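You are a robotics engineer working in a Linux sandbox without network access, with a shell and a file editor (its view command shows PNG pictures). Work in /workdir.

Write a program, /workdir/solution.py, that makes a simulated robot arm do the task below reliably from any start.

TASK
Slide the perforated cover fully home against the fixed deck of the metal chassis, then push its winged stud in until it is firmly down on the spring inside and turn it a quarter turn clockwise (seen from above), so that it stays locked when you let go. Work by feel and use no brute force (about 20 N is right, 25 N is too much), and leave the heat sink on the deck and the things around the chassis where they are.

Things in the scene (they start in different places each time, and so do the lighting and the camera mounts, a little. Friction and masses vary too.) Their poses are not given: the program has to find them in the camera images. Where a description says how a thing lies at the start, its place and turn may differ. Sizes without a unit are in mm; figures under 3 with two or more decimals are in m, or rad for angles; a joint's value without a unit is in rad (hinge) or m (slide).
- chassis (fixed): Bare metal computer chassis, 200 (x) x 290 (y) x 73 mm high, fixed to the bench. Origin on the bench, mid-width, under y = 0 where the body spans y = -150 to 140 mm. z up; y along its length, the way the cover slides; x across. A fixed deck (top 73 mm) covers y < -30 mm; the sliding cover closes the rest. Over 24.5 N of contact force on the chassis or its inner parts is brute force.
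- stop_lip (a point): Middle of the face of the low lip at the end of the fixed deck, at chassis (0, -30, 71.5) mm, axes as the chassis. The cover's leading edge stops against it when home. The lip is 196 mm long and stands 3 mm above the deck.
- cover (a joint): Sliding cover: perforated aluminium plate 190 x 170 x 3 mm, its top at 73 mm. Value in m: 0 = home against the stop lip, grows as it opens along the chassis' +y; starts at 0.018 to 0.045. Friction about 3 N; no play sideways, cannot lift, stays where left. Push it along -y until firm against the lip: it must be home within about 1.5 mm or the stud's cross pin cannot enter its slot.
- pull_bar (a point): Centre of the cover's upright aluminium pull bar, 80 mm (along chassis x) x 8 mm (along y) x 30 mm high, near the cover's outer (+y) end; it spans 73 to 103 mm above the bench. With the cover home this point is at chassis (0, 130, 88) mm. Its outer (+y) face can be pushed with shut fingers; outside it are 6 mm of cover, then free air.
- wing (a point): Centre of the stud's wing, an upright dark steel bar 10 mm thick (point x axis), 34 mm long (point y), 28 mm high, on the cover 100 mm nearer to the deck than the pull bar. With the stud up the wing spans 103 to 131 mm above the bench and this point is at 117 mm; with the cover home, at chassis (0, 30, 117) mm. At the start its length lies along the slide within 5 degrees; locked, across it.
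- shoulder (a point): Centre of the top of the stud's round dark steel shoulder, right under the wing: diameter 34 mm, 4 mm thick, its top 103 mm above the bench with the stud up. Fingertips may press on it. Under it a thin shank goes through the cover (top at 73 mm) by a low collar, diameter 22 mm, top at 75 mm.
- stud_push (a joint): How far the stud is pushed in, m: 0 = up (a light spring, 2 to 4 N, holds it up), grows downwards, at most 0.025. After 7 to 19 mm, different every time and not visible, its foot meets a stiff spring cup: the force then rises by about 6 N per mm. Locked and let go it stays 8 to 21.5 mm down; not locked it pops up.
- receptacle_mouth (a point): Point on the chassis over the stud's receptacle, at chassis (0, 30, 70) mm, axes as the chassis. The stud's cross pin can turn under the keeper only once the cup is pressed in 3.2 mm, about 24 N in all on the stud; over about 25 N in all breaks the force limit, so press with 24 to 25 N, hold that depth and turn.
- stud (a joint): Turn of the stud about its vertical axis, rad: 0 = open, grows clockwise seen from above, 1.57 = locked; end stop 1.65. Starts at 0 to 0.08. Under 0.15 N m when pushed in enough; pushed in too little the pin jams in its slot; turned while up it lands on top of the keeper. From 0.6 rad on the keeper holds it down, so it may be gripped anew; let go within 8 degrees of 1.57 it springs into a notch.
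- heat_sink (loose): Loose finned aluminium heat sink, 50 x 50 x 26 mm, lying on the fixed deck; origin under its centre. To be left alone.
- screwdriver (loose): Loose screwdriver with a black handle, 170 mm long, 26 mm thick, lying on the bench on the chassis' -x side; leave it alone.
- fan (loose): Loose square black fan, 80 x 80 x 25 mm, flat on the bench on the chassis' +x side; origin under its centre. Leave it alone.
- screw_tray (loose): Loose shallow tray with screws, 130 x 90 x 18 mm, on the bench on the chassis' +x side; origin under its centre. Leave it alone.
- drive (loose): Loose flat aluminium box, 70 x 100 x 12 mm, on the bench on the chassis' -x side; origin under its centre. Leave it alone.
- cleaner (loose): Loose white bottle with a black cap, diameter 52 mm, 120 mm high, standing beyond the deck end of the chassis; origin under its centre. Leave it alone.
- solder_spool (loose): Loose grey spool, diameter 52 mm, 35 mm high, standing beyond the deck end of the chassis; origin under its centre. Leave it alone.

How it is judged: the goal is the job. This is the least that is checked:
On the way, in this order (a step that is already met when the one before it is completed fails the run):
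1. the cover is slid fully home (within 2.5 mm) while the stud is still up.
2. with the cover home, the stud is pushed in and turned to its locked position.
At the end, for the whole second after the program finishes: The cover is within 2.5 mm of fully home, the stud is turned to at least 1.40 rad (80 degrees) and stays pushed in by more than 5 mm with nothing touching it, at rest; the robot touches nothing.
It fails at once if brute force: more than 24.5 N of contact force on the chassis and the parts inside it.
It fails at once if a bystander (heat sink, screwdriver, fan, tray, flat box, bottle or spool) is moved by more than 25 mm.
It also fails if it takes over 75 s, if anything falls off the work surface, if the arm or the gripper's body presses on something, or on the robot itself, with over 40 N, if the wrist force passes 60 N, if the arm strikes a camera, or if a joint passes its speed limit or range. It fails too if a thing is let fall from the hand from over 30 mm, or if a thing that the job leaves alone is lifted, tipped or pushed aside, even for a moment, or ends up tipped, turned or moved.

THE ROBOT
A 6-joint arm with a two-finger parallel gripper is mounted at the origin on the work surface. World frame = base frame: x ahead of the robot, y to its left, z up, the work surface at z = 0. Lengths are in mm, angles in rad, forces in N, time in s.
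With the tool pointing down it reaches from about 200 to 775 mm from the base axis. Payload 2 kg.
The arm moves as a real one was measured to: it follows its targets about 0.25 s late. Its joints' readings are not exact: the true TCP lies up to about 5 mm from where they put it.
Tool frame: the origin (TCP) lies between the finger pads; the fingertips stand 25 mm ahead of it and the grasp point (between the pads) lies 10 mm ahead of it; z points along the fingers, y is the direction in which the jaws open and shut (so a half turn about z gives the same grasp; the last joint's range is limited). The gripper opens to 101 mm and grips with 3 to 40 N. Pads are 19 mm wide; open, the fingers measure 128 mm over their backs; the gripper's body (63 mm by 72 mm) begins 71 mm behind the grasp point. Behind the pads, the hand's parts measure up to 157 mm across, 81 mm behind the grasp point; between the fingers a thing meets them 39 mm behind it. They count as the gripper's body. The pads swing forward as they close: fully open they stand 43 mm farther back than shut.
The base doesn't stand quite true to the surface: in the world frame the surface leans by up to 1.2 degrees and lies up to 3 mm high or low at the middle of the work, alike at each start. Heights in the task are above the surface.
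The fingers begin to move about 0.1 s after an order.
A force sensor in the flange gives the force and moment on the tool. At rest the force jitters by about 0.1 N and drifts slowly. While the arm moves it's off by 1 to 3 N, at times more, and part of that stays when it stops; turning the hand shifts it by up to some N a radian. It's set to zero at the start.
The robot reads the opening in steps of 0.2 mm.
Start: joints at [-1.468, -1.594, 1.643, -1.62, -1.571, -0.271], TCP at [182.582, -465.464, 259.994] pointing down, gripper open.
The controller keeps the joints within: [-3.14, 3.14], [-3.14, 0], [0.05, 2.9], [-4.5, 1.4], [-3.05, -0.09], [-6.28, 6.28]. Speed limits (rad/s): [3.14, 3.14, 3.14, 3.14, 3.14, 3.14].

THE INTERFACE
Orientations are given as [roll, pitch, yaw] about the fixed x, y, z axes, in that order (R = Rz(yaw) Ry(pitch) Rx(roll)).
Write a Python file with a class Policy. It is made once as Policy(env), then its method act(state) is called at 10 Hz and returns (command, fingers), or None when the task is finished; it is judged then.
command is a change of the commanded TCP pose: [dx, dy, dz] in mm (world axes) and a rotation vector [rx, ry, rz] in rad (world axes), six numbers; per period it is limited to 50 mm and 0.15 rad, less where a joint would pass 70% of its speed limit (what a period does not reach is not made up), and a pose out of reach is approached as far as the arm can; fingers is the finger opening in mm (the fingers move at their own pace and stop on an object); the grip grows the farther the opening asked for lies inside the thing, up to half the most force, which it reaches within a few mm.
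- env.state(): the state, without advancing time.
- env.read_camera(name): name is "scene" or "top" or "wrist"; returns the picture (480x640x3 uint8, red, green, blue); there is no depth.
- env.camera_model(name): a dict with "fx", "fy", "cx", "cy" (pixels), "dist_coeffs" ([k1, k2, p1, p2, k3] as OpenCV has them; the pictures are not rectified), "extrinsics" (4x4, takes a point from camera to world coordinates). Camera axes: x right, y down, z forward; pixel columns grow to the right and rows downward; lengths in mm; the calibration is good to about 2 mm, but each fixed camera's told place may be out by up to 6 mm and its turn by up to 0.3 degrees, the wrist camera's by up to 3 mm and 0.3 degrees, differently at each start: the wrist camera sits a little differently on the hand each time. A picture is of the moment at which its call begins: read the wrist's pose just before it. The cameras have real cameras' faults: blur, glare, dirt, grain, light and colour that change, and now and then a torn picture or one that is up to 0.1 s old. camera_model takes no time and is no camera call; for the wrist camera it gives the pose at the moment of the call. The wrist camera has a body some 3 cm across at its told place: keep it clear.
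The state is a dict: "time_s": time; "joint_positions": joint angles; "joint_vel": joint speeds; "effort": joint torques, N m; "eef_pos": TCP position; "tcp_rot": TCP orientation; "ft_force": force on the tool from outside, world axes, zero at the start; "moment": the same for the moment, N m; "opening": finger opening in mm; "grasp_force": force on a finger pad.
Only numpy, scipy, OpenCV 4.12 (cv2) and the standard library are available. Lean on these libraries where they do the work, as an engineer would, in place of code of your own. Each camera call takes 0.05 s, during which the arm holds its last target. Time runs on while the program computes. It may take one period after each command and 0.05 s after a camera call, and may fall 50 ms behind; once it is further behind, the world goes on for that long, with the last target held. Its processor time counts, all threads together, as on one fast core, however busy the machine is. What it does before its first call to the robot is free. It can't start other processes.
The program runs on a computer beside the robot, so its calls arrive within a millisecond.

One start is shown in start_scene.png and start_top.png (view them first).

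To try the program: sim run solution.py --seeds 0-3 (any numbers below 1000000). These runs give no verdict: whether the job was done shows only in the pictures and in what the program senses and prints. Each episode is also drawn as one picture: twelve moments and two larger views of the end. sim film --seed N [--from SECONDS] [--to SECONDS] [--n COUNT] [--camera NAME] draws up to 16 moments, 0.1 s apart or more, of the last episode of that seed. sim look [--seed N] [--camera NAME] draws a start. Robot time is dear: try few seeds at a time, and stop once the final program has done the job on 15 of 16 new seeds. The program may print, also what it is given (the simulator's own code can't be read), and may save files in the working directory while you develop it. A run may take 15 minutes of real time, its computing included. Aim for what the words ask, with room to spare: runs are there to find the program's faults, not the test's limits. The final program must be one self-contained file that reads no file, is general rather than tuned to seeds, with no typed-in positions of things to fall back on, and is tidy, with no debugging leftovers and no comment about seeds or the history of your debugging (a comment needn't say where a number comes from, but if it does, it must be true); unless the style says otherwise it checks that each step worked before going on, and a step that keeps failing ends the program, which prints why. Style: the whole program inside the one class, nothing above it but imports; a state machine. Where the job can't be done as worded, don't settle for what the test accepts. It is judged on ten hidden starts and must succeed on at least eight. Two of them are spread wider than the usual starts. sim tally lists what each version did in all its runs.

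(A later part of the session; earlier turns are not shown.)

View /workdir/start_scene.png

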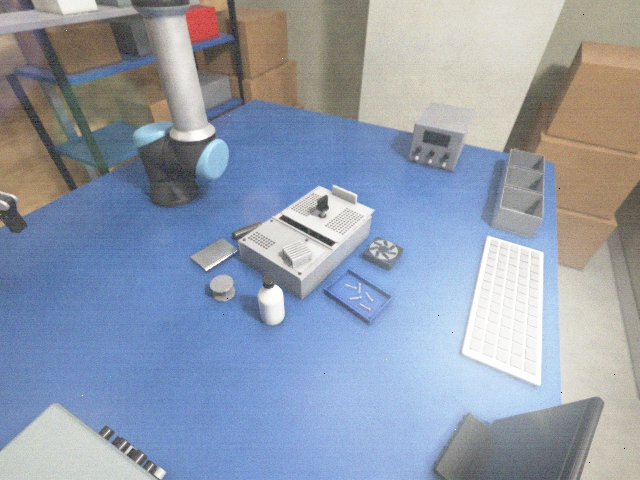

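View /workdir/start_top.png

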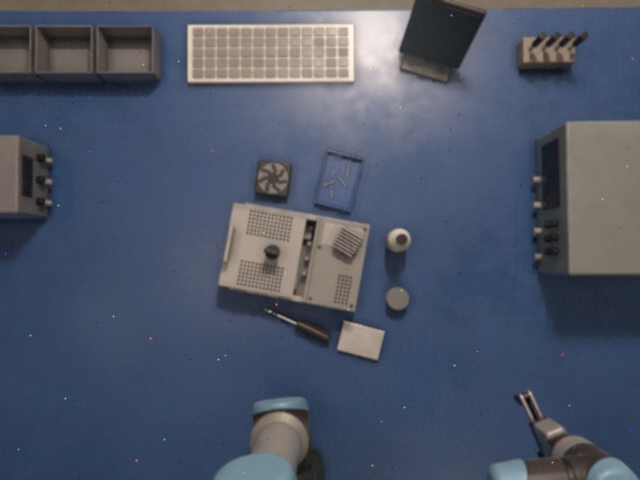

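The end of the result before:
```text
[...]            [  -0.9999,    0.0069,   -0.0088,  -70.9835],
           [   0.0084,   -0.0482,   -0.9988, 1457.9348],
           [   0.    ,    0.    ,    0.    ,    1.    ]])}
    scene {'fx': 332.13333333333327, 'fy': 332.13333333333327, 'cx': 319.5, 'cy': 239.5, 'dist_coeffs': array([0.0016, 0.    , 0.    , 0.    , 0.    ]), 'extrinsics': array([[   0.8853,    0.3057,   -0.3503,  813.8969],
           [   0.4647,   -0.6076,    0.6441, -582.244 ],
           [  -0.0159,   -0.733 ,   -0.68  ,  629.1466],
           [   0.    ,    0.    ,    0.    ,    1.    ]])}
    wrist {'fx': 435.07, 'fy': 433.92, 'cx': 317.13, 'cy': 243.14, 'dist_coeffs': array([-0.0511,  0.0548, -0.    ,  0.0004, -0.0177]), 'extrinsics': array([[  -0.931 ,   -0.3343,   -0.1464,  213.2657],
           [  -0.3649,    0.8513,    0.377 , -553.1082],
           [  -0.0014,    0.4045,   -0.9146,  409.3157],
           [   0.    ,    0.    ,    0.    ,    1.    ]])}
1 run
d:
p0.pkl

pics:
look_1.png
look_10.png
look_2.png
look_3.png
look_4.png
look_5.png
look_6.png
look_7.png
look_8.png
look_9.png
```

```bash
cd /workdir; for s in $(seq 9 32); do sim look --seed $s --camera top >/dev/null; done; ls pics | wc -l
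cat > top.py <<'E'
import numpy as np, cv2, pickle, time
def project(m,P):
    T=np.linalg.inv(m['extrinsics']); p=P@T[:3,:3].T+T[:3,3]
    x,y=p[...,0]/p[...,2],p[...,1]/p[...,2]
    k1,k2,p1,p2,k3=m['dist_coeffs']; r=x*x+y*y; g=1+r*(k1+r*(k2+r*k3))
    return np.stack([m['fx']*(x*g+2*p1*x*y+p2*(r+2*x*x))+m['cx'],m['fy']*(y*g+p1*(r+2*y*y)+2*p2*x*y)+m['cy']],-1)
def plane(img,m,o,u,v,size):
    K=np.array([[m['fx'],0,m['cx']],[0,m['fy'],m['cy']],[0,0,1]])
    T=np.linalg.inv(m['extrinsics'])
    H=np.column_stack([T[:3,:3]@u,T[:3,:3]@v,T[:3,:3]@o+T[:3,3]])
    mx,my=cv2.initUndistortRectifyMap(K,np.asarray(m['dist_coeffs']),np.linalg.inv(H),np.eye(3),size,cv2.CV_32FC1)
    return cv2.remap(img,mx,my,cv2.INTER_LINEAR,borderMode=cv2.BORDER_REPLICATE)
def find(img,m):
    s=4.; o=np.array([0,-600,73.])
    red=np.log(cv2.GaussianBlur(cv2.medianBlur(np.ascontiguousarray(img[...,0]),3),(0,0),.7).astype(np.float32)+15)
    V=plane(red,m,o,np.array([s,0,0]),np.array([0,s,0]),(250,300))
    V=V-cv2.GaussianBlur(V,(0,0),4)
    g=np.arange(-56,57)*s; X,Y=np.meshgrid(g,g)
    def match(a,gap):
        x=X*np.cos(a)+Y*np.sin(a); y=-X*np.sin(a)+Y*np.cos(a)
        box=lambda w,y0,y1: np.clip(np.minimum(w-abs(x),np.minimum(y-y0,y1-y))/s+.5,0,1)
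        t=np.maximum(box(100,-150,140),box(95,0,140+gap))-box(92,-30,-30+gap)-.6*np.clip((17-np.hypot(x,y-30-gap))/s+.5,0,1)
        t=t.astype(np.float32); t-=cv2.GaussianBlur(t,(0,0),4)
        _,sc,_,l=cv2.minMaxLoc(cv2.matchTemplate(V,t,cv2.TM_CCOEFF_NORMED))
        return sc,a,gap,o[0]+(l[0]+56)*s,o[1]+(l[1]+56)*s
    R=[match(a,31) for a in np.radians(np.arange(-180,180,4))]
    b=max(R)
    f=[max(match(b[1]+h+d,gap) for d in np.radians(np.arange(-3,3.1,1)) for gap in (19,25,31,37,44)) for h in (0,np.pi)]
    return max(f),min(f)[0]
if __name__=='__main__':
    m=pickle.load(open('d/p0.pkl','rb'))['top'][0]
    O=[]
    for i in list(range(1,10))+list(range(11,35)):
        I=cv2.imread(f'pics/look_{i}.png'); t=time.process_time()
        (sc,a,gap,x,y),alt=find(I[...,::-1],m); print(i,np.round([sc,alt,np.degrees(a),gap,x,y,time.process_time()-t],2))
        R=np.array([[np.cos(a),-np.sin(a),0],[np.sin(a),np.cos(a),0],[0,0,1]])
        P=np.array([[-100,-30,73],[-100,-150,73],[100,-150,73],[100,140+gap,73],[-100,140+gap,73],[-100,-30,73],[100,-30,73.]])@R.T+[x,y,0]
        cv2.polylines(I,[project(m,P).round().astype(np.int32)],False,(0,0,255))
        O.append(I[110:360,110:450])
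    cv2.imwrite('m.png',np.vstack([np.hstack(O[k:k+6]) for k in range(0,30,6)]))
E
python3 top.py
```

View /workdir/m.png

```text
34
1 [ 6.10e-01  4.70e-01 -2.80e+01  3.10e+01  5.48e+02 -4.80e+01  3.40e-01]
2 [6.70e-01 4.50e-01 1.30e+01 3.10e+01 6.16e+02 1.24e+02 3.30e-01]
3 [ 6.7e-01  4.1e-01 -1.2e+01  2.5e+01  5.8e+02  1.2e+01  3.3e-01]
4 [ 6.50e-01  4.10e-01  2.10e+01  3.70e+01  5.84e+02 -7.60e+01  3.40e-01]
5 [ 6.90e-01  4.30e-01 -4.20e+01  3.70e+01  5.80e+02 -1.28e+02  3.40e-01]
6 [ 6.8e-01  4.3e-01 -2.0e+00  1.9e+01  5.4e+02 -9.2e+01  3.4e-01]
7 [ 6.30e-01  4.30e-01 -1.00e+00  3.10e+01  6.04e+02 -8.80e+01  3.30e-01]
8 [6.10e-01 4.10e-01 2.00e+00 3.70e+01 5.88e+02 1.60e+01 3.30e-01]
9 [6.80e-01 4.40e-01 4.00e+00 1.90e+01 6.32e+02 1.84e+02 3.30e-01]
11 [ 6.60e-01  4.00e-01  1.90e+01  1.90e+01  5.24e+02 -5.60e+01  3.40e-01]
12 [ 6.9e-01  4.3e-01 -1.6e+01  2.5e+01  6.2e+02 -9.2e+01  3.3e-01]
13 [ 6.10e-01  4.20e-01 -1.20e+01  3.70e+01  4.20e+02 -1.28e+02  3.30e-01]
14 [ 6.80e-01  4.50e-01 -1.10e+01  3.70e+01  5.12e+02 -2.40e+01  3.40e-01]
15 [ 5.60e-01  3.60e-01 -6.00e+00  3.70e+01  5.96e+02  8.00e+01  3.40e-01]
16 [ 7.10e-01  4.70e-01  2.10e+01  2.50e+01  5.40e+02 -1.36e+02  3.40e-01]
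17 [ 6.40e-01  4.20e-01 -3.10e+01  2.50e+01  5.92e+02  9.60e+01  3.40e-01]
18 [ 6.80e-01  4.70e-01  3.00e+00  1.90e+01  4.52e+02 -2.40e+01  3.30e-01]
19 [ 7.00e-01  4.30e-01  4.00e+00  3.70e+01  6.08e+02 -2.08e+02  3.30e-01]
20 [ 6.40e-01  4.50e-01 -2.90e+01  2.50e+01  6.44e+02  3.20e+01  3.30e-01]
21 [ 7.30e-01  4.90e-01 -3.10e+01  2.50e+01  5.72e+02 -6.00e+01  3.40e-01]
22 [ 6.90e-01  4.60e-01 -1.00e+01  3.70e+01  5.12e+02  4.80e+01  3.30e-01]
23 [6.00e-01 4.00e-01 2.00e+00 4.40e+01 5.00e+02 1.04e+02 3.30e-01]
24 [ 6.90e-01  4.40e-01  2.30e+01  1.90e+01  6.04e+02 -4.00e+00  3.30e-01]
25 [ 6.10e-01  4.10e-01 -8.00e+00  3.10e+01  5.16e+02  1.00e+02  3.30e-01]
26 [ 6.70e-01  4.30e-01  4.00e+00  3.70e+01  4.96e+02 -1.44e+02  3.30e-01]
27 [ 6.80e-01  4.30e-01  6.00e+00  1.90e+01  5.84e+02 -6.40e+01  3.40e-01]
28 [ 6.50e-01  4.60e-01  9.00e+00  3.10e+01  4.84e+02 -1.92e+02  3.30e-01]
29 [ 6.70e-01  4.40e-01  1.20e+01  1.90e+01  5.52e+02 -2.00e+01  2.90e-01]
30 [ 6.20e-01  4.00e-01 -4.70e+01  3.10e+01  5.32e+02 -1.16e+02  2.20e-01]
31 [ 6.70e-01  4.30e-01  5.00e+00  1.90e+01  5.60e+02 -1.24e+02  2.20e-01]
32 [ 7.10e-01  4.60e-01  1.70e+01  2.50e+01  4.84e+02 -1.36e+02  2.20e-01]
33 [ 6.80e-01  4.20e-01 -2.60e+01  3.70e+01  5.88e+02 -1.08e+02  2.20e-01]
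34 [ 6.30e-01  4.10e-01 -1.60e+01  3.70e+01  6.24e+02  7.20e+01  2.10e-01]
```

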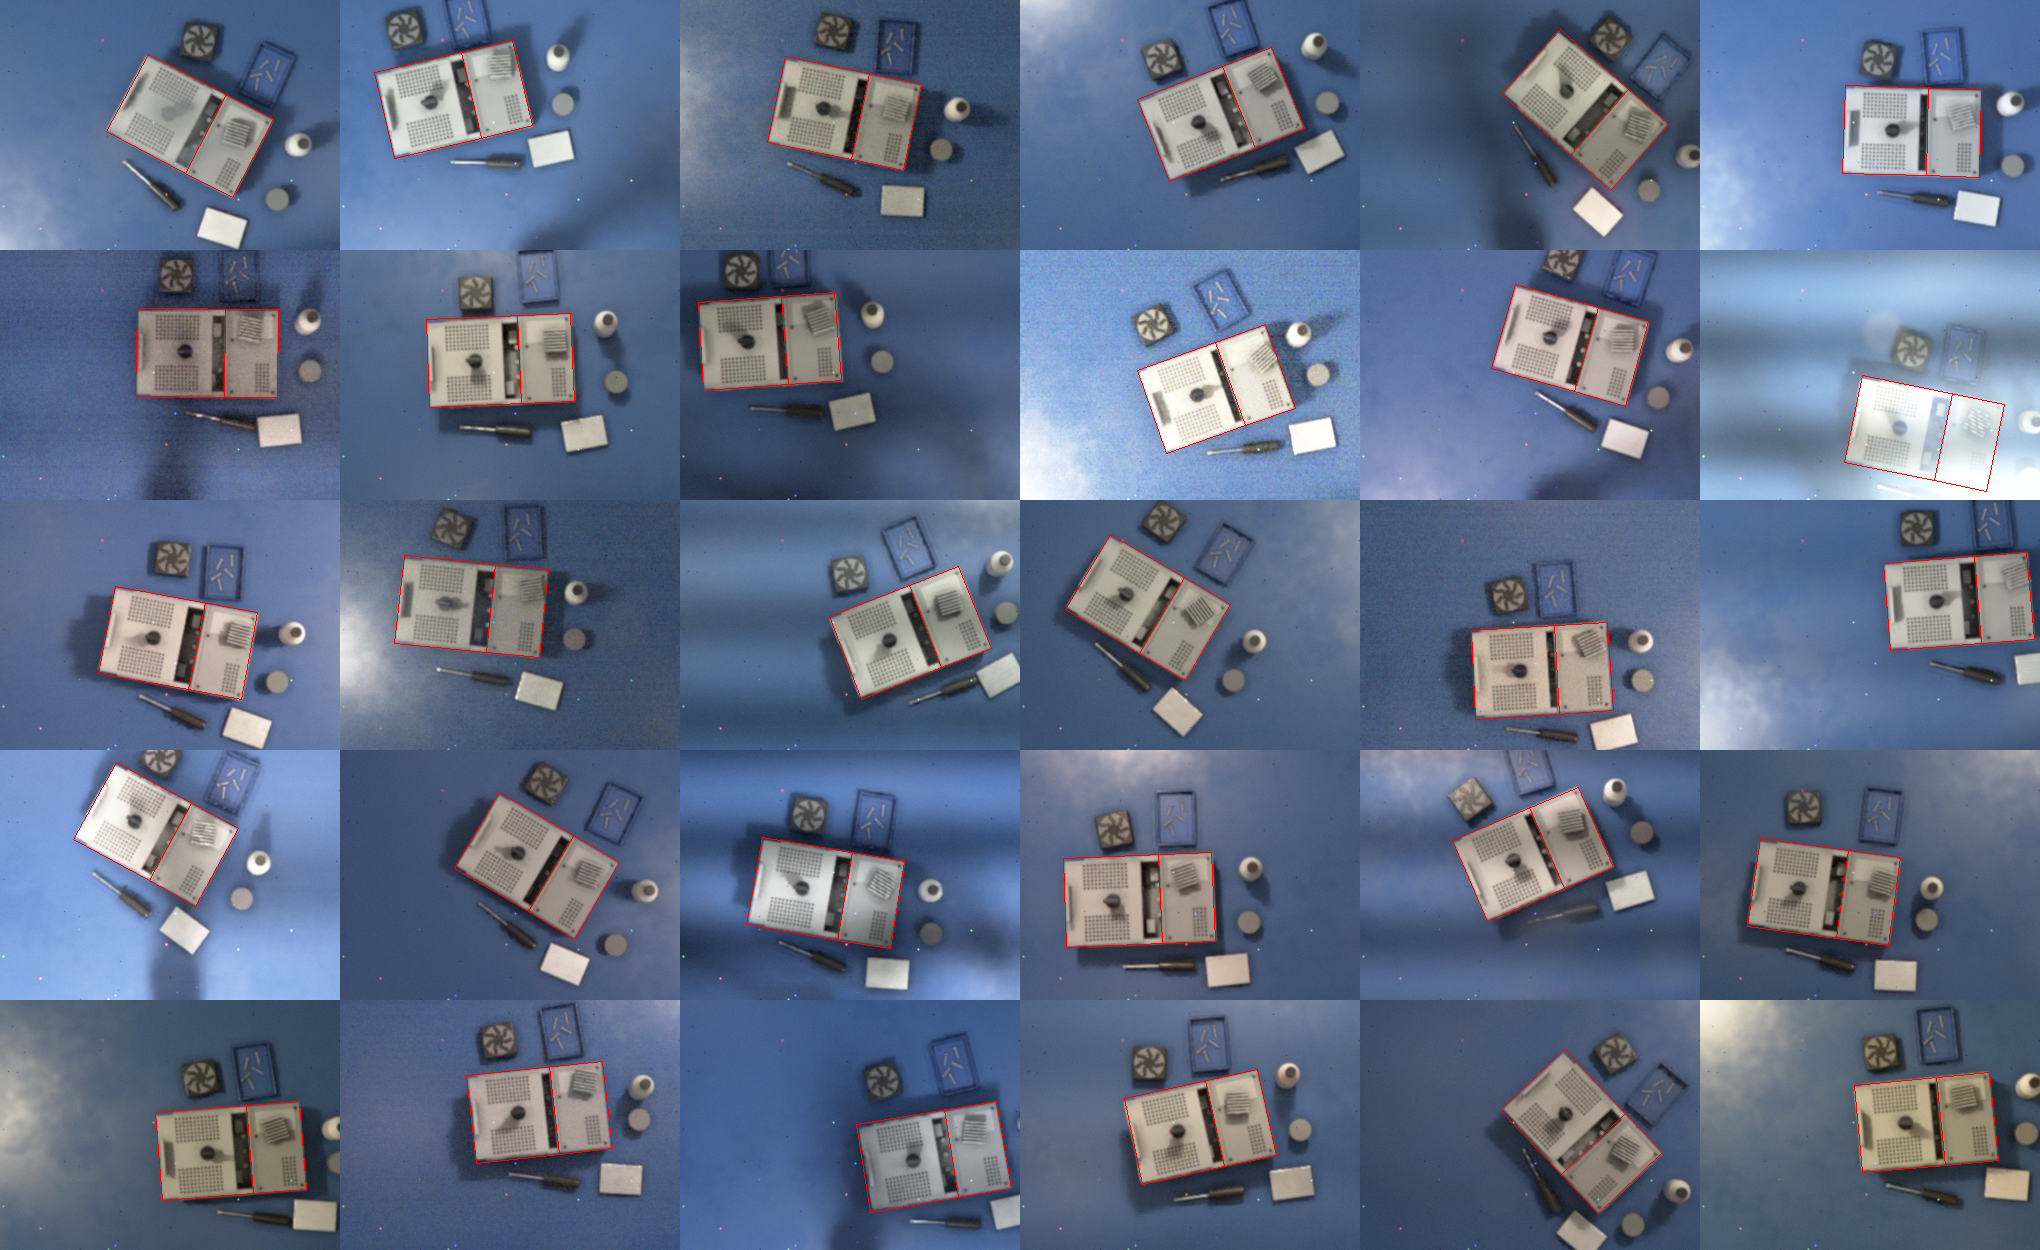

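```bash
cd /workdir; sed -n '1,/^if __name__/p' top.py | head -n -1 > base.py; cat >> base.py <<'E'
from scipy.spatial.transform import Rotation as Rot
class Base:
    def __init__(s, env):
        s.env=env; s.g=None; s.log=[]; s.pics=[]; s.tag=''; s.fing=100
    def act(s, st):
        s.st=st
        if s.g is None:
            s.p=st['eef_pos'].copy(); s.R=Rot.from_euler('xyz',st['tcp_rot']); s.g=s.run()
        p0,R0=s.p.copy(),s.R
        try: next(s.g)
        except StopIteration:
            pickle.dump(dict(log=s.log,pics=s.pics,C=s.C,o=s.o,gap=s.gap),open(f'd/{s.name}_{int(s.o0[0])}_{int(s.o0[1])}.pkl','wb')); return None
        s.log.append(dict(st,cmd=s.p.copy(),R=s.R.as_matrix(),tag=s.tag,fing=s.fing))
        return np.r_[s.p-p0,(s.R*R0.inv()).as_rotvec()],s.fing
    def W(s,x,y,z): return s.o+s.C@np.array([x,y,z],float)
    def ori(s,turn=0): return Rot.from_matrix(s.C)*Rot.from_euler('xyz',[np.pi,0,-np.pi/2-turn])
    def move(s,p,R=None,v=250,w=1.):
        R=s.R if R is None else R
        p0,R0=s.p.copy(),s.R; rv=(R*R0.inv()).as_rotvec()
        n=max(3,int(np.ceil(15*max(np.linalg.norm(p-p0)/v,np.linalg.norm(rv)/w))))
        for i in range(1,n+1):
            u=i/n; u=u*u*(3-2*u); s.p=p0+u*(p-p0); s.R=Rot.from_rotvec(u*rv)*R0; yield
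    def wait(s,n):
        for i in range(n): yield
    def snap(s):
        for k in range(2):
            st=s.env.state(); m=s.env.camera_model('wrist'); s.pics.append((st,m,s.env.read_camera('wrist')))
    def coarse(s):
        (sc,a,s.gap,x,y),_=find(s.env.read_camera('top'),s.env.camera_model('top'))
        s.C=Rot.from_euler('z',a).as_matrix(); s.o=np.array([x,y,0.]); s.o0=s.o.copy(); print(sc,a,s.gap,x,y)
E
cat base.py > p1.py; cat >> p1.py <<'E'
class Policy(Base):
    name='p1'
    def run(s):
        s.coarse()
        yield from s.move(s.W(0,50,230),s.ori(),v=350); yield from s.wait(7); s.snap()
        yield from s.move(s.W(0,50,170)); yield from s.wait(7); s.snap()
        s.fing=20
        yield from s.move(s.W(0,30+s.gap,170)); yield from s.wait(12); s.snap()
        s.fing=0
        yield from s.wait(10); s.snap()
        s.tag='freeturn'
        yield from s.move(s.p,s.ori(np.pi/2),w=.7); yield from s.wait(10); s.snap()
        yield from s.move(s.p,s.ori(0)); yield from s.wait(7)
        s.tag='go'
        yield from s.move(s.W(0,134+s.gap+30,170))
        yield from s.move(s.W(0,134+s.gap+30,112),v=100); yield from s.wait(7)
        s.tag='push'; f0=s.st['ft_force'].copy()
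        for i in range(130):
            s.p=s.p-s.C[:,1]*.6; yield
            if (s.st['ft_force']-f0)@s.C[:,1]>8: break
        s.tag='hold'
        s.p=s.p+s.C[:,1]*1.2
        yield from s.wait(10); s.snap()
        s.tag='back'
        yield from s.move(s.p+s.C[:,1]*10,v=50)
        yield from s.move(s.p+[0,0,60]); s.fing=30
        yield from s.move(s.W(0,30,170)); yield from s.wait(7); s.snap()
E
sim run p1.py --seeds 0-1; ls d
```

```text
seed 0: ran (31.47 s, 0.23 s of it while the program computed)
  peaks (forces smoothed over 0.04 s; joint_speed as a share of its limit): {'wrist_N': 14.14, 'joint_speed': 0.41}
  printed:
    0.61396324634552 -0.4886921905584123 31 548.0 -48.0
seed 1: ran (33.34 s, 0.19 s of it while the program computed)
  peaks (forces smoothed over 0.04 s; joint_speed as a share of its limit): {'wrist_N': 11.2, 'joint_speed': 0.31}
  printed:
    0.6855335235595703 0.20943951023931956 31 616.0 140.0
seed 0 drawn, picture: /workdir/pics/film_3_0.png
seed 1 drawn, picture: /workdir/pics/film_3_1.png
2 run
p0.pkl
p1_548_-48.pkl
p1_616_140.pkl
```

```bash
cd /workdir; python3 -c "import matplotlib; print(1)"; cat > v.py <<'E'
import pickle,cv2,numpy as np,glob
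np.set_printoptions(precision=2,suppress=True,linewidth=200)
O=[]
for f in sorted(glob.glob('d/p1_*')):
    D=pickle.load(open(f,'rb')); O+=[p[2][...,::-1] for p in D['pics'][::2]]
cv2.imwrite('m.png',np.vstack([np.hstack(O[k:k+3]) for k in range(0,12,3)]))
C=D['C']
for i,l in enumerate(D['log']):
    if i%2==0 or l['tag'] in('hold',): print('%.1f'%l['time_s'],l['tag'],(l['cmd']-D['o'])@C,(l['eef_pos']-D['o'])@C,l['ft_force']@C,l['moment']@C,'%.1f %.1f'%(l['opening'],l['grasp_force']))
E
python3 v.py
```

View /workdir/m.png

```text
0.0  [-548.43 -500.72  259.91] [-549.82 -502.13  259.98] [0. 0. 0.] [0.01 0.   0.  ] 100.8 0.0
0.4  [-537.74 -489.99  259.33] [-549.32 -501.63  259.95] [-0.47 -0.13 -0.15] [-0.03  0.03 -0.  ] 100.0 0.0
0.6  [-517.65 -469.82  258.23] [-544.01 -496.3   259.58] [-0.32 -0.16 -0.36] [-0.04  0.04  0.  ] 100.0 0.0
0.8  [-489.5  -441.55  256.7 ] [-530.1  -482.64  258.95] [-0.52 -0.41  0.66] [-0.05  0.05  0.  ] 100.0 0.0
1.0  [-454.64 -406.55  254.79] [-507.46 -460.4   257.86] [-0.87 -0.79  1.32] [-0.04  0.03 -0.  ] 100.0 0.0
1.2  [-414.41 -366.15  252.6 ] [-477.11 -430.64  256.3 ] [-0.52 -0.19 -0.5 ] [-0.02  0.03  0.  ] 100.0 0.0
1.4  [-370.15 -321.7   250.19] [-440.4  -394.58  254.36] [ 1.89 -0.1  -1.13] [-0.01  0.03 -0.  ] 100.0 0.0
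1.6  [-323.2  -274.55  247.63] [-398.82 -353.63  252.04] [-1.26  2.24 -0.63] [-0.02  0.02 -0.01] 100.0 0.0
1.8  [-274.91 -226.06  244.99] [-353.74 -309.11  249.56] [-0.05  0.44  2.41] [ 0.    0.01 -0.01] 100.0 0.0
2.0  [-226.62 -177.57  242.36] [-306.69 -262.26  246.93] [-1.38  0.5   0.43] [ 0.    0.01 -0.02] 100.0 0.0
2.2  [-179.68 -130.43  239.8 ] [-258.89 -214.42  244.45] [ 1.75  0.64 -0.76] [ 0.01  0.   -0.01] 100.0 0.0
2.4  [-135.41  -85.98  237.38] [-211.51 -166.78  242.11] [-1.43 -0.57  0.17] [ 0.01  0.01 -0.01] 100.0 0.0
2.6  [-95.18 -45.58 235.19] [-165.89 -120.6   239.83] [ 0.36 -0.05  0.83] [ 0.02 -0.01 -0.01] 100.0 0.0
2.8  [-60.32 -10.57 233.29] [-123.26  -77.23  237.61] [-0.14 -0.72  0.26] [ 0.02 -0.01 -0.01] 100.0 0.0
3.0  [-32.17  17.69 231.75] [-85.04 -38.15 235.5 ] [-1.1  -0.91 -0.64] [ 0.03 -0.02 -0.02] 100.0 0.0
3.2  [-12.09  37.86 230.66] [-52.56  -4.73 233.58] [-0.48  0.73 -1.59] [ 0.05 -0.03 -0.01] 100.0 0.0
3.4  [ -1.4   48.6  230.08] [-27.19  21.47 231.93] [-0.61 -0.71  1.49] [ 0.04 -0.02 -0.01] 100.0 0.0
3.6  [  0.  50. 230.] [-10.3   39.11 230.78] [-0.02 -0.46 -1.28] [ 0.05 -0.03 -0.01] 100.0 0.0
3.8  [  0.  50. 230.] [ -2.62  47.25 230.18] [-0.97  0.28 -0.33] [ 0.03 -0.01 -0.02] 100.0 0.0
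4.0  [  0.  50. 230.] [ -0.55  49.44 230.07] [-1.2   0.25  0.08] [ 0.01  0.01 -0.02] 100.0 0.0
4.2  [  0.  50. 230.] [ -0.12  49.9  230.02] [-0.94  0.03 -0.16] [ 0.01  0.01 -0.02] 100.0 0.0
4.5  [  0.  50. 200.] [  0.02  50.   229.82] [-1.2  -0.03  0.06] [ 0.01  0.01 -0.02] 100.0 0.0
4.7  [ -0.  50. 170.] [  0.39  49.99 217.9 ] [ 0.28 -0.18  1.1 ] [-0.01  0.02 -0.01] 100.0 0.0
4.9  [ -0.  50. 170.] [  0.38  49.97 189.02] [-0.33 -0.4   0.07] [-0.    0.01 -0.  ] 100.0 0.0
5.1  [ -0.  50. 170.] [  0.05  49.98 174.42] [-0.15 -0.19  0.79] [-0.01  0.01 -0.01] 100.0 0.0
5.3  [ -0.  50. 170.] [  0.    50.   170.92] [-0.74  0.14  0.45] [ 0.    0.01 -0.01] 100.0 0.0
5.5  [  0.    52.85 170.  ] [ -0.02  50.03 170.17] [-0.37  0.06  0.9 ] [ 0.    0.01 -0.01] 100.0 0.0
5.8  [  0.  61. 170.] [ -0.01  50.95 170.  ] [-0.61 -0.6   0.58] [-0.03  0.01 -0.01] 93.3 0.0
6.0  [  0.  61. 170.] [  0.02  56.44 170.05] [-0.62 -0.7   0.36] [ 0.02  0.01 -0.01] 69.3 0.0
6.2  [  0.  61. 170.] [ -0.    59.9  169.99] [-1.05 -0.04  0.03] [ 0.02  0.01 -0.02] 37.8 0.0
6.4  [  0.  61. 170.] [ -0.01  60.77 170.  ] [-1.14  0.02 -0.13] [ 0.01  0.01 -0.03] 20.0 0.0
6.6  [  0.  61. 170.] [  0.01  60.97 170.03] [-1.07 -0.13 -0.02] [ 0.01  0.01 -0.01] 20.0 0.0
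6.8  [  0.  61. 170.] [ -0.02  61.01 170.03] [-1.21 -0.14 -0.08] [ 0.    0.01 -0.01] 20.0 0.0
7.0  [  0.  61. 170.] [  0.01  60.99 170.01] [-0.95 -0.02 -0.07] [ 0.01  0.01 -0.01] 20.0 0.0
7.3  [  0.  61. 170.] [ -0.01  61.01 170.04] [-0.81  0.19 -0.07] [ 0.01  0.01 -0.01] 20.0 0.0
7.5  [  0.  61. 170.] [ -0.01  61.02 170.  ] [-1.   -0.21 -0.08] [ 0.    0.01 -0.02] 0.0 0.0
7.7  [  0.  61. 170.] [ -0.03  61.01 170.  ] [-0.85 -0.14  0.1 ] [-0.    0.01 -0.01] -0.0 0.0
7.9  [  0.  61. 170.] [  0.01  61.01 170.01] [-0.86 -0.19 -0.01] [ 0.    0.01 -0.02] -0.0 0.0
8.1  [  0.  61. 170.] [  0.    61.   170.04] [-0.87 -0.12  0.06] [ 0.01  0.01 -0.02] -0.0 0.0
8.4 freeturn [  0.  61. 170.] [  0.02  61.   170.02] [-1.06  0.02  0.04] [ 0.    0.02 -0.02] -0.0 0.0
8.6 freeturn [  0.  61. 170.] [ -0.  61. 170.] [-1.25 -0.13  0.17] [ 0.    0.02 -0.01] -0.0 0.0
8.8 freeturn [  0.  61. 170.] [ -0.02  61.02 170.02] [-1.01 -0.76  0.52] [ 0.    0.01 -0.01] -0.0 0.0
9.0 freeturn [  0.  61. 170.] [ -0.01  61.02 170.  ] [-0.99 -0.83 -0.54] [ 0.    0.01 -0.01] -0.0 0.0
9.2 freeturn [  0.  61. 170.] [ -0.04  61.   170.  ] [-1.21 -0.29  0.23] [ 0.    0.01 -0.02] -0.0 0.0
9.4 freeturn [  0.  61. 170.] [ -0.    60.97 170.03] [-2.39 -0.74  0.5 ] [-0.    0.02 -0.02] -0.0 0.0
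9.6 freeturn [  0.  61. 170.] [ -0.02  60.98 170.03] [-3.05 -0.96 -0.11] [ 0.    0.02 -0.03] -0.0 0.0
9.8 freeturn [  0.  61. 170.] [ -0.01  61.   170.  ] [-3.51 -0.84  0.57] [ 0.01  0.02 -0.04] -0.0 0.0
10.0 freeturn [  0.  61. 170.] [  0.01  60.98 170.02] [-3.39 -0.88  0.59] [ 0.    0.03 -0.04] -0.0 0.0
10.2 freeturn [  0.  61. 170.] [ -0.    61.03 170.01] [-4.95 -0.07  0.67] [ 0.01  0.03 -0.05] -0.0 0.0
10.4 freeturn [  0.  61. 170.] [ -0.  61. 170.] [-5.51  0.41  1.13] [ 0.01  0.04 -0.05] -0.0 0.0
10.6 freeturn [  0.  61. 170.] [ -0.02  61.01 169.97] [-6.38  0.37 -0.3 ] [ 0.01  0.04 -0.05] -0.0 0.0
10.8 freeturn [  0.  61. 170.] [ -0.    61.02 170.01] [-6.92  2.24  0.36] [ 0.01  0.04 -0.04] -0.0 0.0
11.0 freeturn [  0.  61. 170.] [ -0.01  61.01 170.01] [-7.69  1.88  0.32] [ 0.02  0.04 -0.04] -0.0 0.0
11.2 freeturn [  0.  61. 170.] [ -0.03  61.03 169.98] [-7.63  2.89 -0.07] [ 0.01  0.04 -0.03] -0.0 0.0
11.4 freeturn [  0.  61. 170.] [ -0.01  61.   169.97] [-7.92  2.17 -0.32] [ 0.02  0.05 -0.02] -0.0 0.0
11.6 freeturn [  0.  61. 170.] [ -0.01  60.98 169.96] [-7.84  2.92 -0.08] [ 0.02  0.05 -0.02] -0.0 0.0
11.8 freeturn [  0.  61. 170.] [  0.    60.99 170.01] [-8.29  2.83  0.36] [ 0.02  0.05 -0.01] -0.0 0.0
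12.0 freeturn [  0.  61. 170.] [  0.    60.99 169.98] [-7.5   2.95  0.  ] [ 0.02  0.05 -0.02] -0.0 0.0
12.2 freeturn [  0.  61. 170.] [ -0.01  61.   170.  ] [-7.84  3.14  0.23] [ 0.02  0.05 -0.01] -0.0 0.0
12.4 freeturn [  0.  61. 170.] [  0.01  61.   170.  ] [-7.73  3.07  0.27] [ 0.02  0.05 -0.01] -0.0 0.0
12.6 freeturn [  0.  61. 170.] [ -0.01  61.01 170.  ] [-8.06  3.21  0.17] [ 0.02  0.05 -0.02] -0.0 0.0
12.9 freeturn [  0.  61. 170.] [ -0.01  61.02 170.01] [-7.84  3.19  0.22] [ 0.03  0.05 -0.01] -0.0 0.0
13.1 freeturn [  0.  61. 170.] [  0.01  61.   170.03] [-7.84  3.59  0.57] [ 0.02  0.05 -0.01] -0.0 0.0
13.3 freeturn [  0.  61. 170.] [  0.    61.01 170.03] [-7.13  3.05 -0.  ] [ 0.02  0.05 -0.02] -0.0 0.0
13.5 freeturn [  0.  61. 170.] [  0.01  60.99 170.  ] [-7.63  2.85  0.12] [ 0.02  0.05 -0.03] -0.0 0.0
13.7 freeturn [  0.  61. 170.] [ -0.01  60.98 169.99] [-6.59  1.62  0.48] [ 0.02  0.04 -0.04] -0.0 0.0
13.9 freeturn [  0.  61. 170.] [  0.02  61.   170.02] [-6.62  1.48 -0.21] [ 0.01  0.05 -0.03] -0.0 0.0
14.1 freeturn [  0.  61. 170.] [  0.01  60.99 170.  ] [-5.63  0.74  0.39] [ 0.01  0.04 -0.04] -0.0 0.0
14.3 freeturn [  0.  61. 170.] [  0.01  60.99 170.02] [-5.46 -0.09  0.73] [ 0.    0.03 -0.04] -0.0 0.0
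14.5 freeturn [  0.  61. 170.] [  0.    60.98 170.02] [-3.46  0.28  0.04] [ 0.01  0.03 -0.03] -0.0 0.0
14.7 freeturn [  0.  61. 170.] [ -0.03  61.   169.99] [-2.93 -1.06  0.47] [ 0.    0.02 -0.03] -0.0 0.0
14.9 freeturn [  0.  61. 170.] [  0.    61.03 170.04] [-2.67 -0.85 -0.26] [ 0.    0.02 -0.03] -0.0 0.0
15.1 freeturn [  0.  61. 170.] [ -0.02  61.02 169.98] [-1.42 -1.13  0.4 ] [ 0.    0.02 -0.02] -0.0 0.0
15.3 freeturn [  0.  61. 170.] [ -0.01  60.99 170.02] [-0.75 -0.81 -0.65] [ 0.01  0.01 -0.01] -0.0 0.0
15.5 freeturn [  0.  61. 170.] [ -0.01  60.99 170.02] [-0.7  -0.63 -0.15] [ 0.01  0.01 -0.  ] -0.0 0.0
15.7 freeturn [  0.  61. 170.] [ -0.    61.02 170.01] [-0.92 -0.34 -0.26] [ 0.    0.01 -0.01] -0.0 0.0
15.9 go [ -0.   65.6 170. ] [ -0.01  60.97 169.99] [-0.93 -0.54 -0.15] [ 0.    0.01 -0.01] -0.0 0.0
16.1 go [  0.    95.74 170.  ] [  0.02  62.57 170.01] [-1.27 -1.24 -0.4 ] [-0.07  0.01 -0.01] -0.0 0.0
16.3 go [  0.   139.12 170.  ] [  0.2   77.89 170.03] [-1.11 -1.21  0.42] [-0.09  0.01 -0.01] -0.0 0.0
16.5 go [  0.   178.09 170.  ] [  0.54 111.04 170.05] [-1.57 -0.85 -0.18] [-0.02  0.01 -0.01] -0.0 0.0
16.7 go [  0. 195. 170.] [  0.67 150.6  170.08] [-0.29  1.11  0.37] [ 0.05  0.01 -0.01] -0.0 0.0
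16.9 go [  0.   195.   162.68] [  0.37 180.36 170.03] [-0.38  0.13  1.18] [ 0.1   0.01 -0.01] -0.0 0.0
17.1 go [  0.   195.   145.81] [  0.16 191.7  167.1 ] [-0.89  0.37  0.41] [ 0.03  0.01 -0.01] -0.0 0.0
17.3 go [  0.   195.   127.04] [  0.18 194.33 156.24] [-0.87 -0.77 -1.31] [ 0.02  0.01 -0.01] -0.0 0.0
17.5 go [  0.   195.   113.99] [  0.17 194.92 139.62] [-0.53  0.87  0.51] [-0.01  0.01 -0.02] -0.0 0.0
17.7 go [  0. 195. 112.] [  0.09 194.95 123.71] [-0.54  1.39  0.12] [ 0.    0.01 -0.01] -0.0 0.0
17.9 go [  0. 195. 112.] [ -0.   194.99 115.04] [-0.5   0.05  0.24] [ 0.    0.02 -0.01] -0.0 0.0
18.1 go [  0. 195. 112.] [ -0.03 195.   112.64] [-0.69 -0.48  0.22] [-0.01  0.01 -0.01] -0.0 0.0
18.3 go [  0. 195. 112.] [ -0.05 195.02 112.12] [-0.54 -0.39  0.63] [-0.01  0.02 -0.01] -0.0 0.0
18.5 push [  0.  193.8 112. ] [ -0.01 194.97 111.99] [-0.8  -0.38  0.69] [-0.    0.02 -0.01] -0.0 0.0
18.7 push [  0.  192.6 112. ] [ -0.03 194.42 111.98] [-0.86 -0.47  0.51] [0.   0.01 0.  ] -0.0 0.0
18.9 push [  0.  191.4 112. ] [ -0.01 193.39 111.99] [-0.75 -0.8   0.42] [-0.01  0.01 -0.01] -0.0 0.0
19.1 push [  0.  190.2 112. ] [ -0.   192.25 111.98] [-0.73 -0.79  0.26] [-0.    0.01 -0.01] -0.0 0.0
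19.3 push [  0. 189. 112.] [ -0.   191.05 112.02] [-0.52 -0.09 -0.1 ] [ 0.    0.01 -0.01] -0.0 0.0
19.5 push [  0.  187.8 112. ] [  0.   189.89 112.01] [-0.81 -0.74 -0.08] [ 0.01  0.01 -0.01] -0.0 0.0
19.7 push [  0.  186.6 112. ] [ -0.02 188.69 111.98] [-1.21 -0.33  0.1 ] [ 0.01  0.01 -0.02] -0.0 0.0
19.9 push [  0.  185.4 112. ] [ -0.01 187.46 111.98] [-0.83 -0.14 -0.15] [ 0.    0.01 -0.02] -0.0 0.0
20.1 push [  0.  184.2 112. ] [ -0.01 186.26 112.  ] [-1.05  0.15 -0.06] [ 0.01  0.01 -0.02] -0.0 0.0
20.3 push [  0. 183. 112.] [ -0.01 185.03 112.  ] [-0.72  0.3  -0.37] [ 0.01  0.01 -0.02] -0.0 0.0
20.5 push [  0.  181.8 112. ] [  0.01 183.84 112.01] [-0.41  0.12  0.17] [ 0.01  0.01 -0.01] -0.0 0.0
20.7 push [  0.  180.6 112. ] [ -0.01 182.68 112.02] [-0.95 -0.24  0.42] [-0.    0.01 -0.02] -0.0 0.0
20.9 push [  0.  179.4 112. ] [  0.02 181.45 112.  ] [-0.86 -0.03 -0.17] [ 0.01  0.   -0.01] -0.0 0.0
21.1 push [  0.  178.2 112. ] [ -0.01 180.28 112.05] [-0.8  -0.32 -0.27] [ 0.01  0.01 -0.01] -0.0 0.0
21.3 push [  0. 177. 112.] [  0.02 179.05 112.04] [-0.71  0.25 -0.19] [ 0.    0.01 -0.01] -0.0 0.0
21.5 push [  0.  175.8 112. ] [ -0.01 177.88 112.  ] [-0.56  0.34  0.17] [ 0.    0.01 -0.01] -0.0 0.0
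21.7 push [  0.  174.6 112. ] [  0.01 176.64 112.02] [-1.07  0.2   0.16] [ 0.01  0.02 -0.01] -0.0 0.0
21.9 push [  0.  173.4 112. ] [  0.   175.41 112.  ] [-0.9   0.09  0.07] [ 0.01  0.02 -0.02] -0.0 0.0
22.1 push [  0.  172.2 112. ] [  0.02 174.25 112.06] [-0.51  0.48 -0.28] [ 0.01  0.01 -0.01] -0.0 0.0
22.3 push [  0. 171. 112.] [ -0.   173.07 112.01] [-0.64  0.23  0.28] [ 0.    0.01 -0.02] -0.0 0.0
22.5 push [  0.  169.8 112. ] [ -0.01 171.88 112.01] [-0.66  0.5   0.5 ] [ 0.01  0.01 -0.02] -0.0 0.0
22.7 push [  0.  168.6 112. ] [ -0.02 170.65 111.98] [-0.67  0.11  0.1 ] [ 0.01  0.01 -0.01] -0.0 0.0
22.9 push [  0.  167.4 112. ] [  0.   169.45 112.02] [-0.2   0.83  0.48] [ 0.    0.01 -0.01] -0.0 0.0
23.1 push [  0.  166.2 112. ] [ -0.01 168.63 112.03] [-0.34  4.03  0.25] [ 1.01 -0.1   0.01] 0.0 1.5
23.3 push [  0. 165. 112.] [ -0.01 167.52 112.06] [-0.65  3.56  0.09] [ 0.99 -0.13  0.01] 0.0 1.5
23.5 push [  0.  163.8 112. ] [  0.01 166.32 112.01] [-0.01  3.8   0.  ] [ 0.99 -0.16  0.02] 0.0 1.5
23.7 push [  0.  162.6 112. ] [  0.   165.12 112.04] [-0.08  3.25 -0.31] [ 0.99 -0.17  0.02] 0.0 1.5
23.9 push [  0.  161.4 112. ] [ -0.01 163.89 112.03] [ 0.7   3.29 -0.48] [ 0.99 -0.19  0.02] 0.0 1.5
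24.1 push [  0.  160.2 112. ] [ -0.01 162.72 112.  ] [-0.18  3.64 -0.5 ] [ 1.   -0.2   0.01] 0.0 1.5
24.3 push [  0. 159. 112.] [  0.01 161.51 112.05] [-0.06  3.02 -0.1 ] [ 0.99 -0.21  0.01] 0.0 1.5
24.5 push [  0.  157.8 112. ] [  0.03 160.32 112.07] [ 0.23  3.23 -0.58] [ 0.99 -0.22  0.01] 0.0 1.5
24.7 push [  0.  156.6 112. ] [  0.01 159.06 112.01] [ 0.53  3.52 -0.24] [ 1.   -0.24  0.02] 0.0 1.5
24.9 push [  0.  155.4 112. ] [  0.02 157.9  112.03] [ 0.45  3.38 -0.37] [ 0.99 -0.26  0.01] 0.0 1.5
25.1 push [  0.  154.2 112. ] [  0.02 156.69 112.06] [0.78 3.28 0.09] [ 0.99 -0.27  0.02] 0.0 1.5
25.3 push [  0. 153. 112.] [  0.05 155.49 112.04] [ 0.46  3.58 -0.08] [ 0.99 -0.28  0.03] 0.0 1.5
25.5 push [  0.  151.8 112. ] [  0.05 154.33 112.07] [ 0.38  3.2  -0.61] [ 0.99 -0.3   0.02] 0.0 1.5
25.7 push [  0.  150.6 112. ] [  0.08 153.13 112.07] [ 0.67  3.14 -0.3 ] [ 1.   -0.31  0.03] 0.0 1.5
25.9 push [  0.  149.4 112. ] [  0.04 151.91 112.05] [ 0.72  3.51 -0.02] [ 1.   -0.33  0.03] 0.0 1.5
26.1 push [  0.  148.2 112. ] [  0.06 150.69 112.06] [ 0.34  2.78 -0.72] [ 1.01 -0.33  0.02] 0.0 1.5
26.3 push [  0. 147. 112.] [  0.07 149.53 112.1 ] [ 0.96  3.47 -0.44] [ 1.   -0.35  0.03] 0.0 1.5
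26.5 push [  0.  145.8 112. ] [  0.06 148.3  112.09] [ 0.46  3.07 -0.79] [ 1.   -0.37  0.03] 0.0 1.5
26.7 push [  0.  144.6 112. ] [  0.06 147.07 112.05] [ 0.49  2.8  -0.24] [ 0.99 -0.38  0.02] 0.0 1.5
26.9 push [  0.  143.4 112. ] [  0.07 145.93 112.04] [ 0.4   3.3  -0.41] [ 1.   -0.39  0.02] 0.0 1.5
27.1 push [  0.  142.2 112. ] [  0.1  144.7  112.08] [ 0.61  2.93 -0.45] [ 1.   -0.4   0.03] 0.0 1.5
27.3 push [  0. 141. 112.] [  0.09 143.45 112.04] [ 0.9   3.2  -0.43] [ 1.   -0.42  0.03] 0.0 1.5
27.5 push [  0.  139.8 112. ] [  0.12 142.26 112.08] [ 1.04  3.2  -0.42] [ 1.   -0.44  0.02] 0.0 1.5
27.7 push [  0.  138.6 112. ] [  0.12 141.08 112.08] [0.48 3.28 0.24] [ 0.99 -0.44  0.02] 0.0 1.5
27.9 push [  0.  137.4 112. ] [  0.11 139.86 112.09] [ 0.98  3.73 -0.21] [ 1.   -0.46  0.03] 0.0 1.5
28.1 push [  0.  136.2 112. ] [  0.09 138.69 112.09] [ 1.33  3.18 -0.12] [ 1.   -0.48  0.02] 0.0 1.5
28.3 push [  0. 135. 112.] [  0.14 137.51 112.12] [ 1.58  3.   -0.41] [ 1.   -0.49  0.03] 0.0 1.5
28.5 push [  0.  133.8 112. ] [  0.11 136.28 112.09] [ 0.93  2.47 -0.19] [ 1.   -0.5   0.03] 0.0 1.5
28.7 hold [  0.  134.4 112. ] [  0.1  135.68 112.09] [ 1.55  8.58 -0.59] [ 2.7  -0.67  0.04] 0.0 4.2
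28.8 hold [  0.  134.4 112. ] [  0.1  135.6  112.12] [ 1.9  11.02 -0.7 ] [ 3.58 -0.76  0.04] 0.0 5.5
28.9 hold [  0.  134.4 112. ] [  0.1  135.6  112.14] [ 2.17 10.57 -0.81] [ 3.45 -0.79  0.04] 0.0 5.3
29.0 hold [  0.  134.4 112. ] [  0.09 135.7  112.11] [ 1.87 10.11 -0.75] [ 3.26 -0.74  0.04] 0.0 5.0
29.1 hold [  0.  134.4 112. ] [  0.11 135.68 112.16] [ 1.81  9.68 -0.84] [ 3.1  -0.71  0.04] 0.0 4.8
29.2 hold [  0.  134.4 112. ] [  0.07 135.74 112.1 ] [ 2.02  9.74 -0.97] [ 3.02 -0.7   0.04] 0.0 4.6
29.3 hold [  0.  134.4 112. ] [  0.1  135.72 112.13] [ 1.64  9.31 -0.96] [ 2.97 -0.68  0.03] 0.0 4.6
29.4 hold [  0.  134.4 112. ] [  0.12 135.73 112.13] [ 1.8   9.32 -0.88] [ 2.96 -0.69  0.04] 0.0 4.5
29.5 hold [  0.  134.4 112. ] [  0.13 135.71 112.16] [ 1.87  9.15 -0.67] [ 2.94 -0.69  0.03] 0.0 4.5
29.6 hold [  0.  134.4 112. ] [  0.11 135.73 112.16] [ 1.71  9.37 -0.88] [ 2.94 -0.68  0.03] 0.0 4.5
29.7 back [  0.   136.99 112.  ] [  0.09 135.75 112.11] [ 1.77  9.35 -0.88] [ 2.94 -0.68  0.04] 0.0 4.5
30.0 back [  0.  144.4 112. ] [  0.1  136.03 112.09] [ 1.25  2.26 -0.42] [ 0.73 -0.48  0.02] 0.0 1.1
30.2 back [  0.  144.4 142. ] [ -0.05 140.26 112.14] [-0.26  0.62 -0.55] [ 0.02  0.01 -0.01] -0.0 0.0
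30.4 back [  0.  144.4 172. ] [ -0.05 143.38 124.02] [ 0.64 -0.1  -0.5 ] [ 0.03  0.   -0.01] -0.0 0.0
30.6 back [  0.   121.72 171.6 ] [  0.54 144.   152.8 ] [-0.71  0.61  1.02] [ 0.05  0.   -0.02] -0.0 0.0
30.8 back [  0.    75.03 170.79] [  0.32 135.25 167.42] [-0.91  0.78  0.54] [ 0.13  0.02 -0.  ] 24.2 0.0
31.0 back [  0.    36.34 170.11] [  0.52 103.84 170.36] [-1.02  0.66 -0.15] [ 0.05  0.02 -0.01] 29.9 0.0
31.2 back [ -0.  30. 170.] [  0.68  63.4  170.44] [-0.89  0.05  0.72] [-0.08  0.   -0.01] 29.9 0.0
31.4 back [ -0.  30. 170.] [  0.32  38.85 170.14] [-1.06 -0.1   1.03] [-0.09  0.02 -0.02] 29.9 0.0
31.6 back [ -0.  30. 170.] [  0.06  31.87 170.02] [-0.71  0.3  -0.  ] [-0.02  0.01 -0.02] 29.9 0.0
31.8 back [ -0.  30. 170.] [  0.03  30.36 170.06] [-1.09  0.39  0.19] [-0.    0.01 -0.02] 29.9 0.0
Traceback (most recent call last):
  File "<string>", line 1, in <module>
    import matplotlib; print(1)
    ^^^^^^^^^^^^^^^^^
ModuleNotFoundError: No module named 'matplotlib'
```

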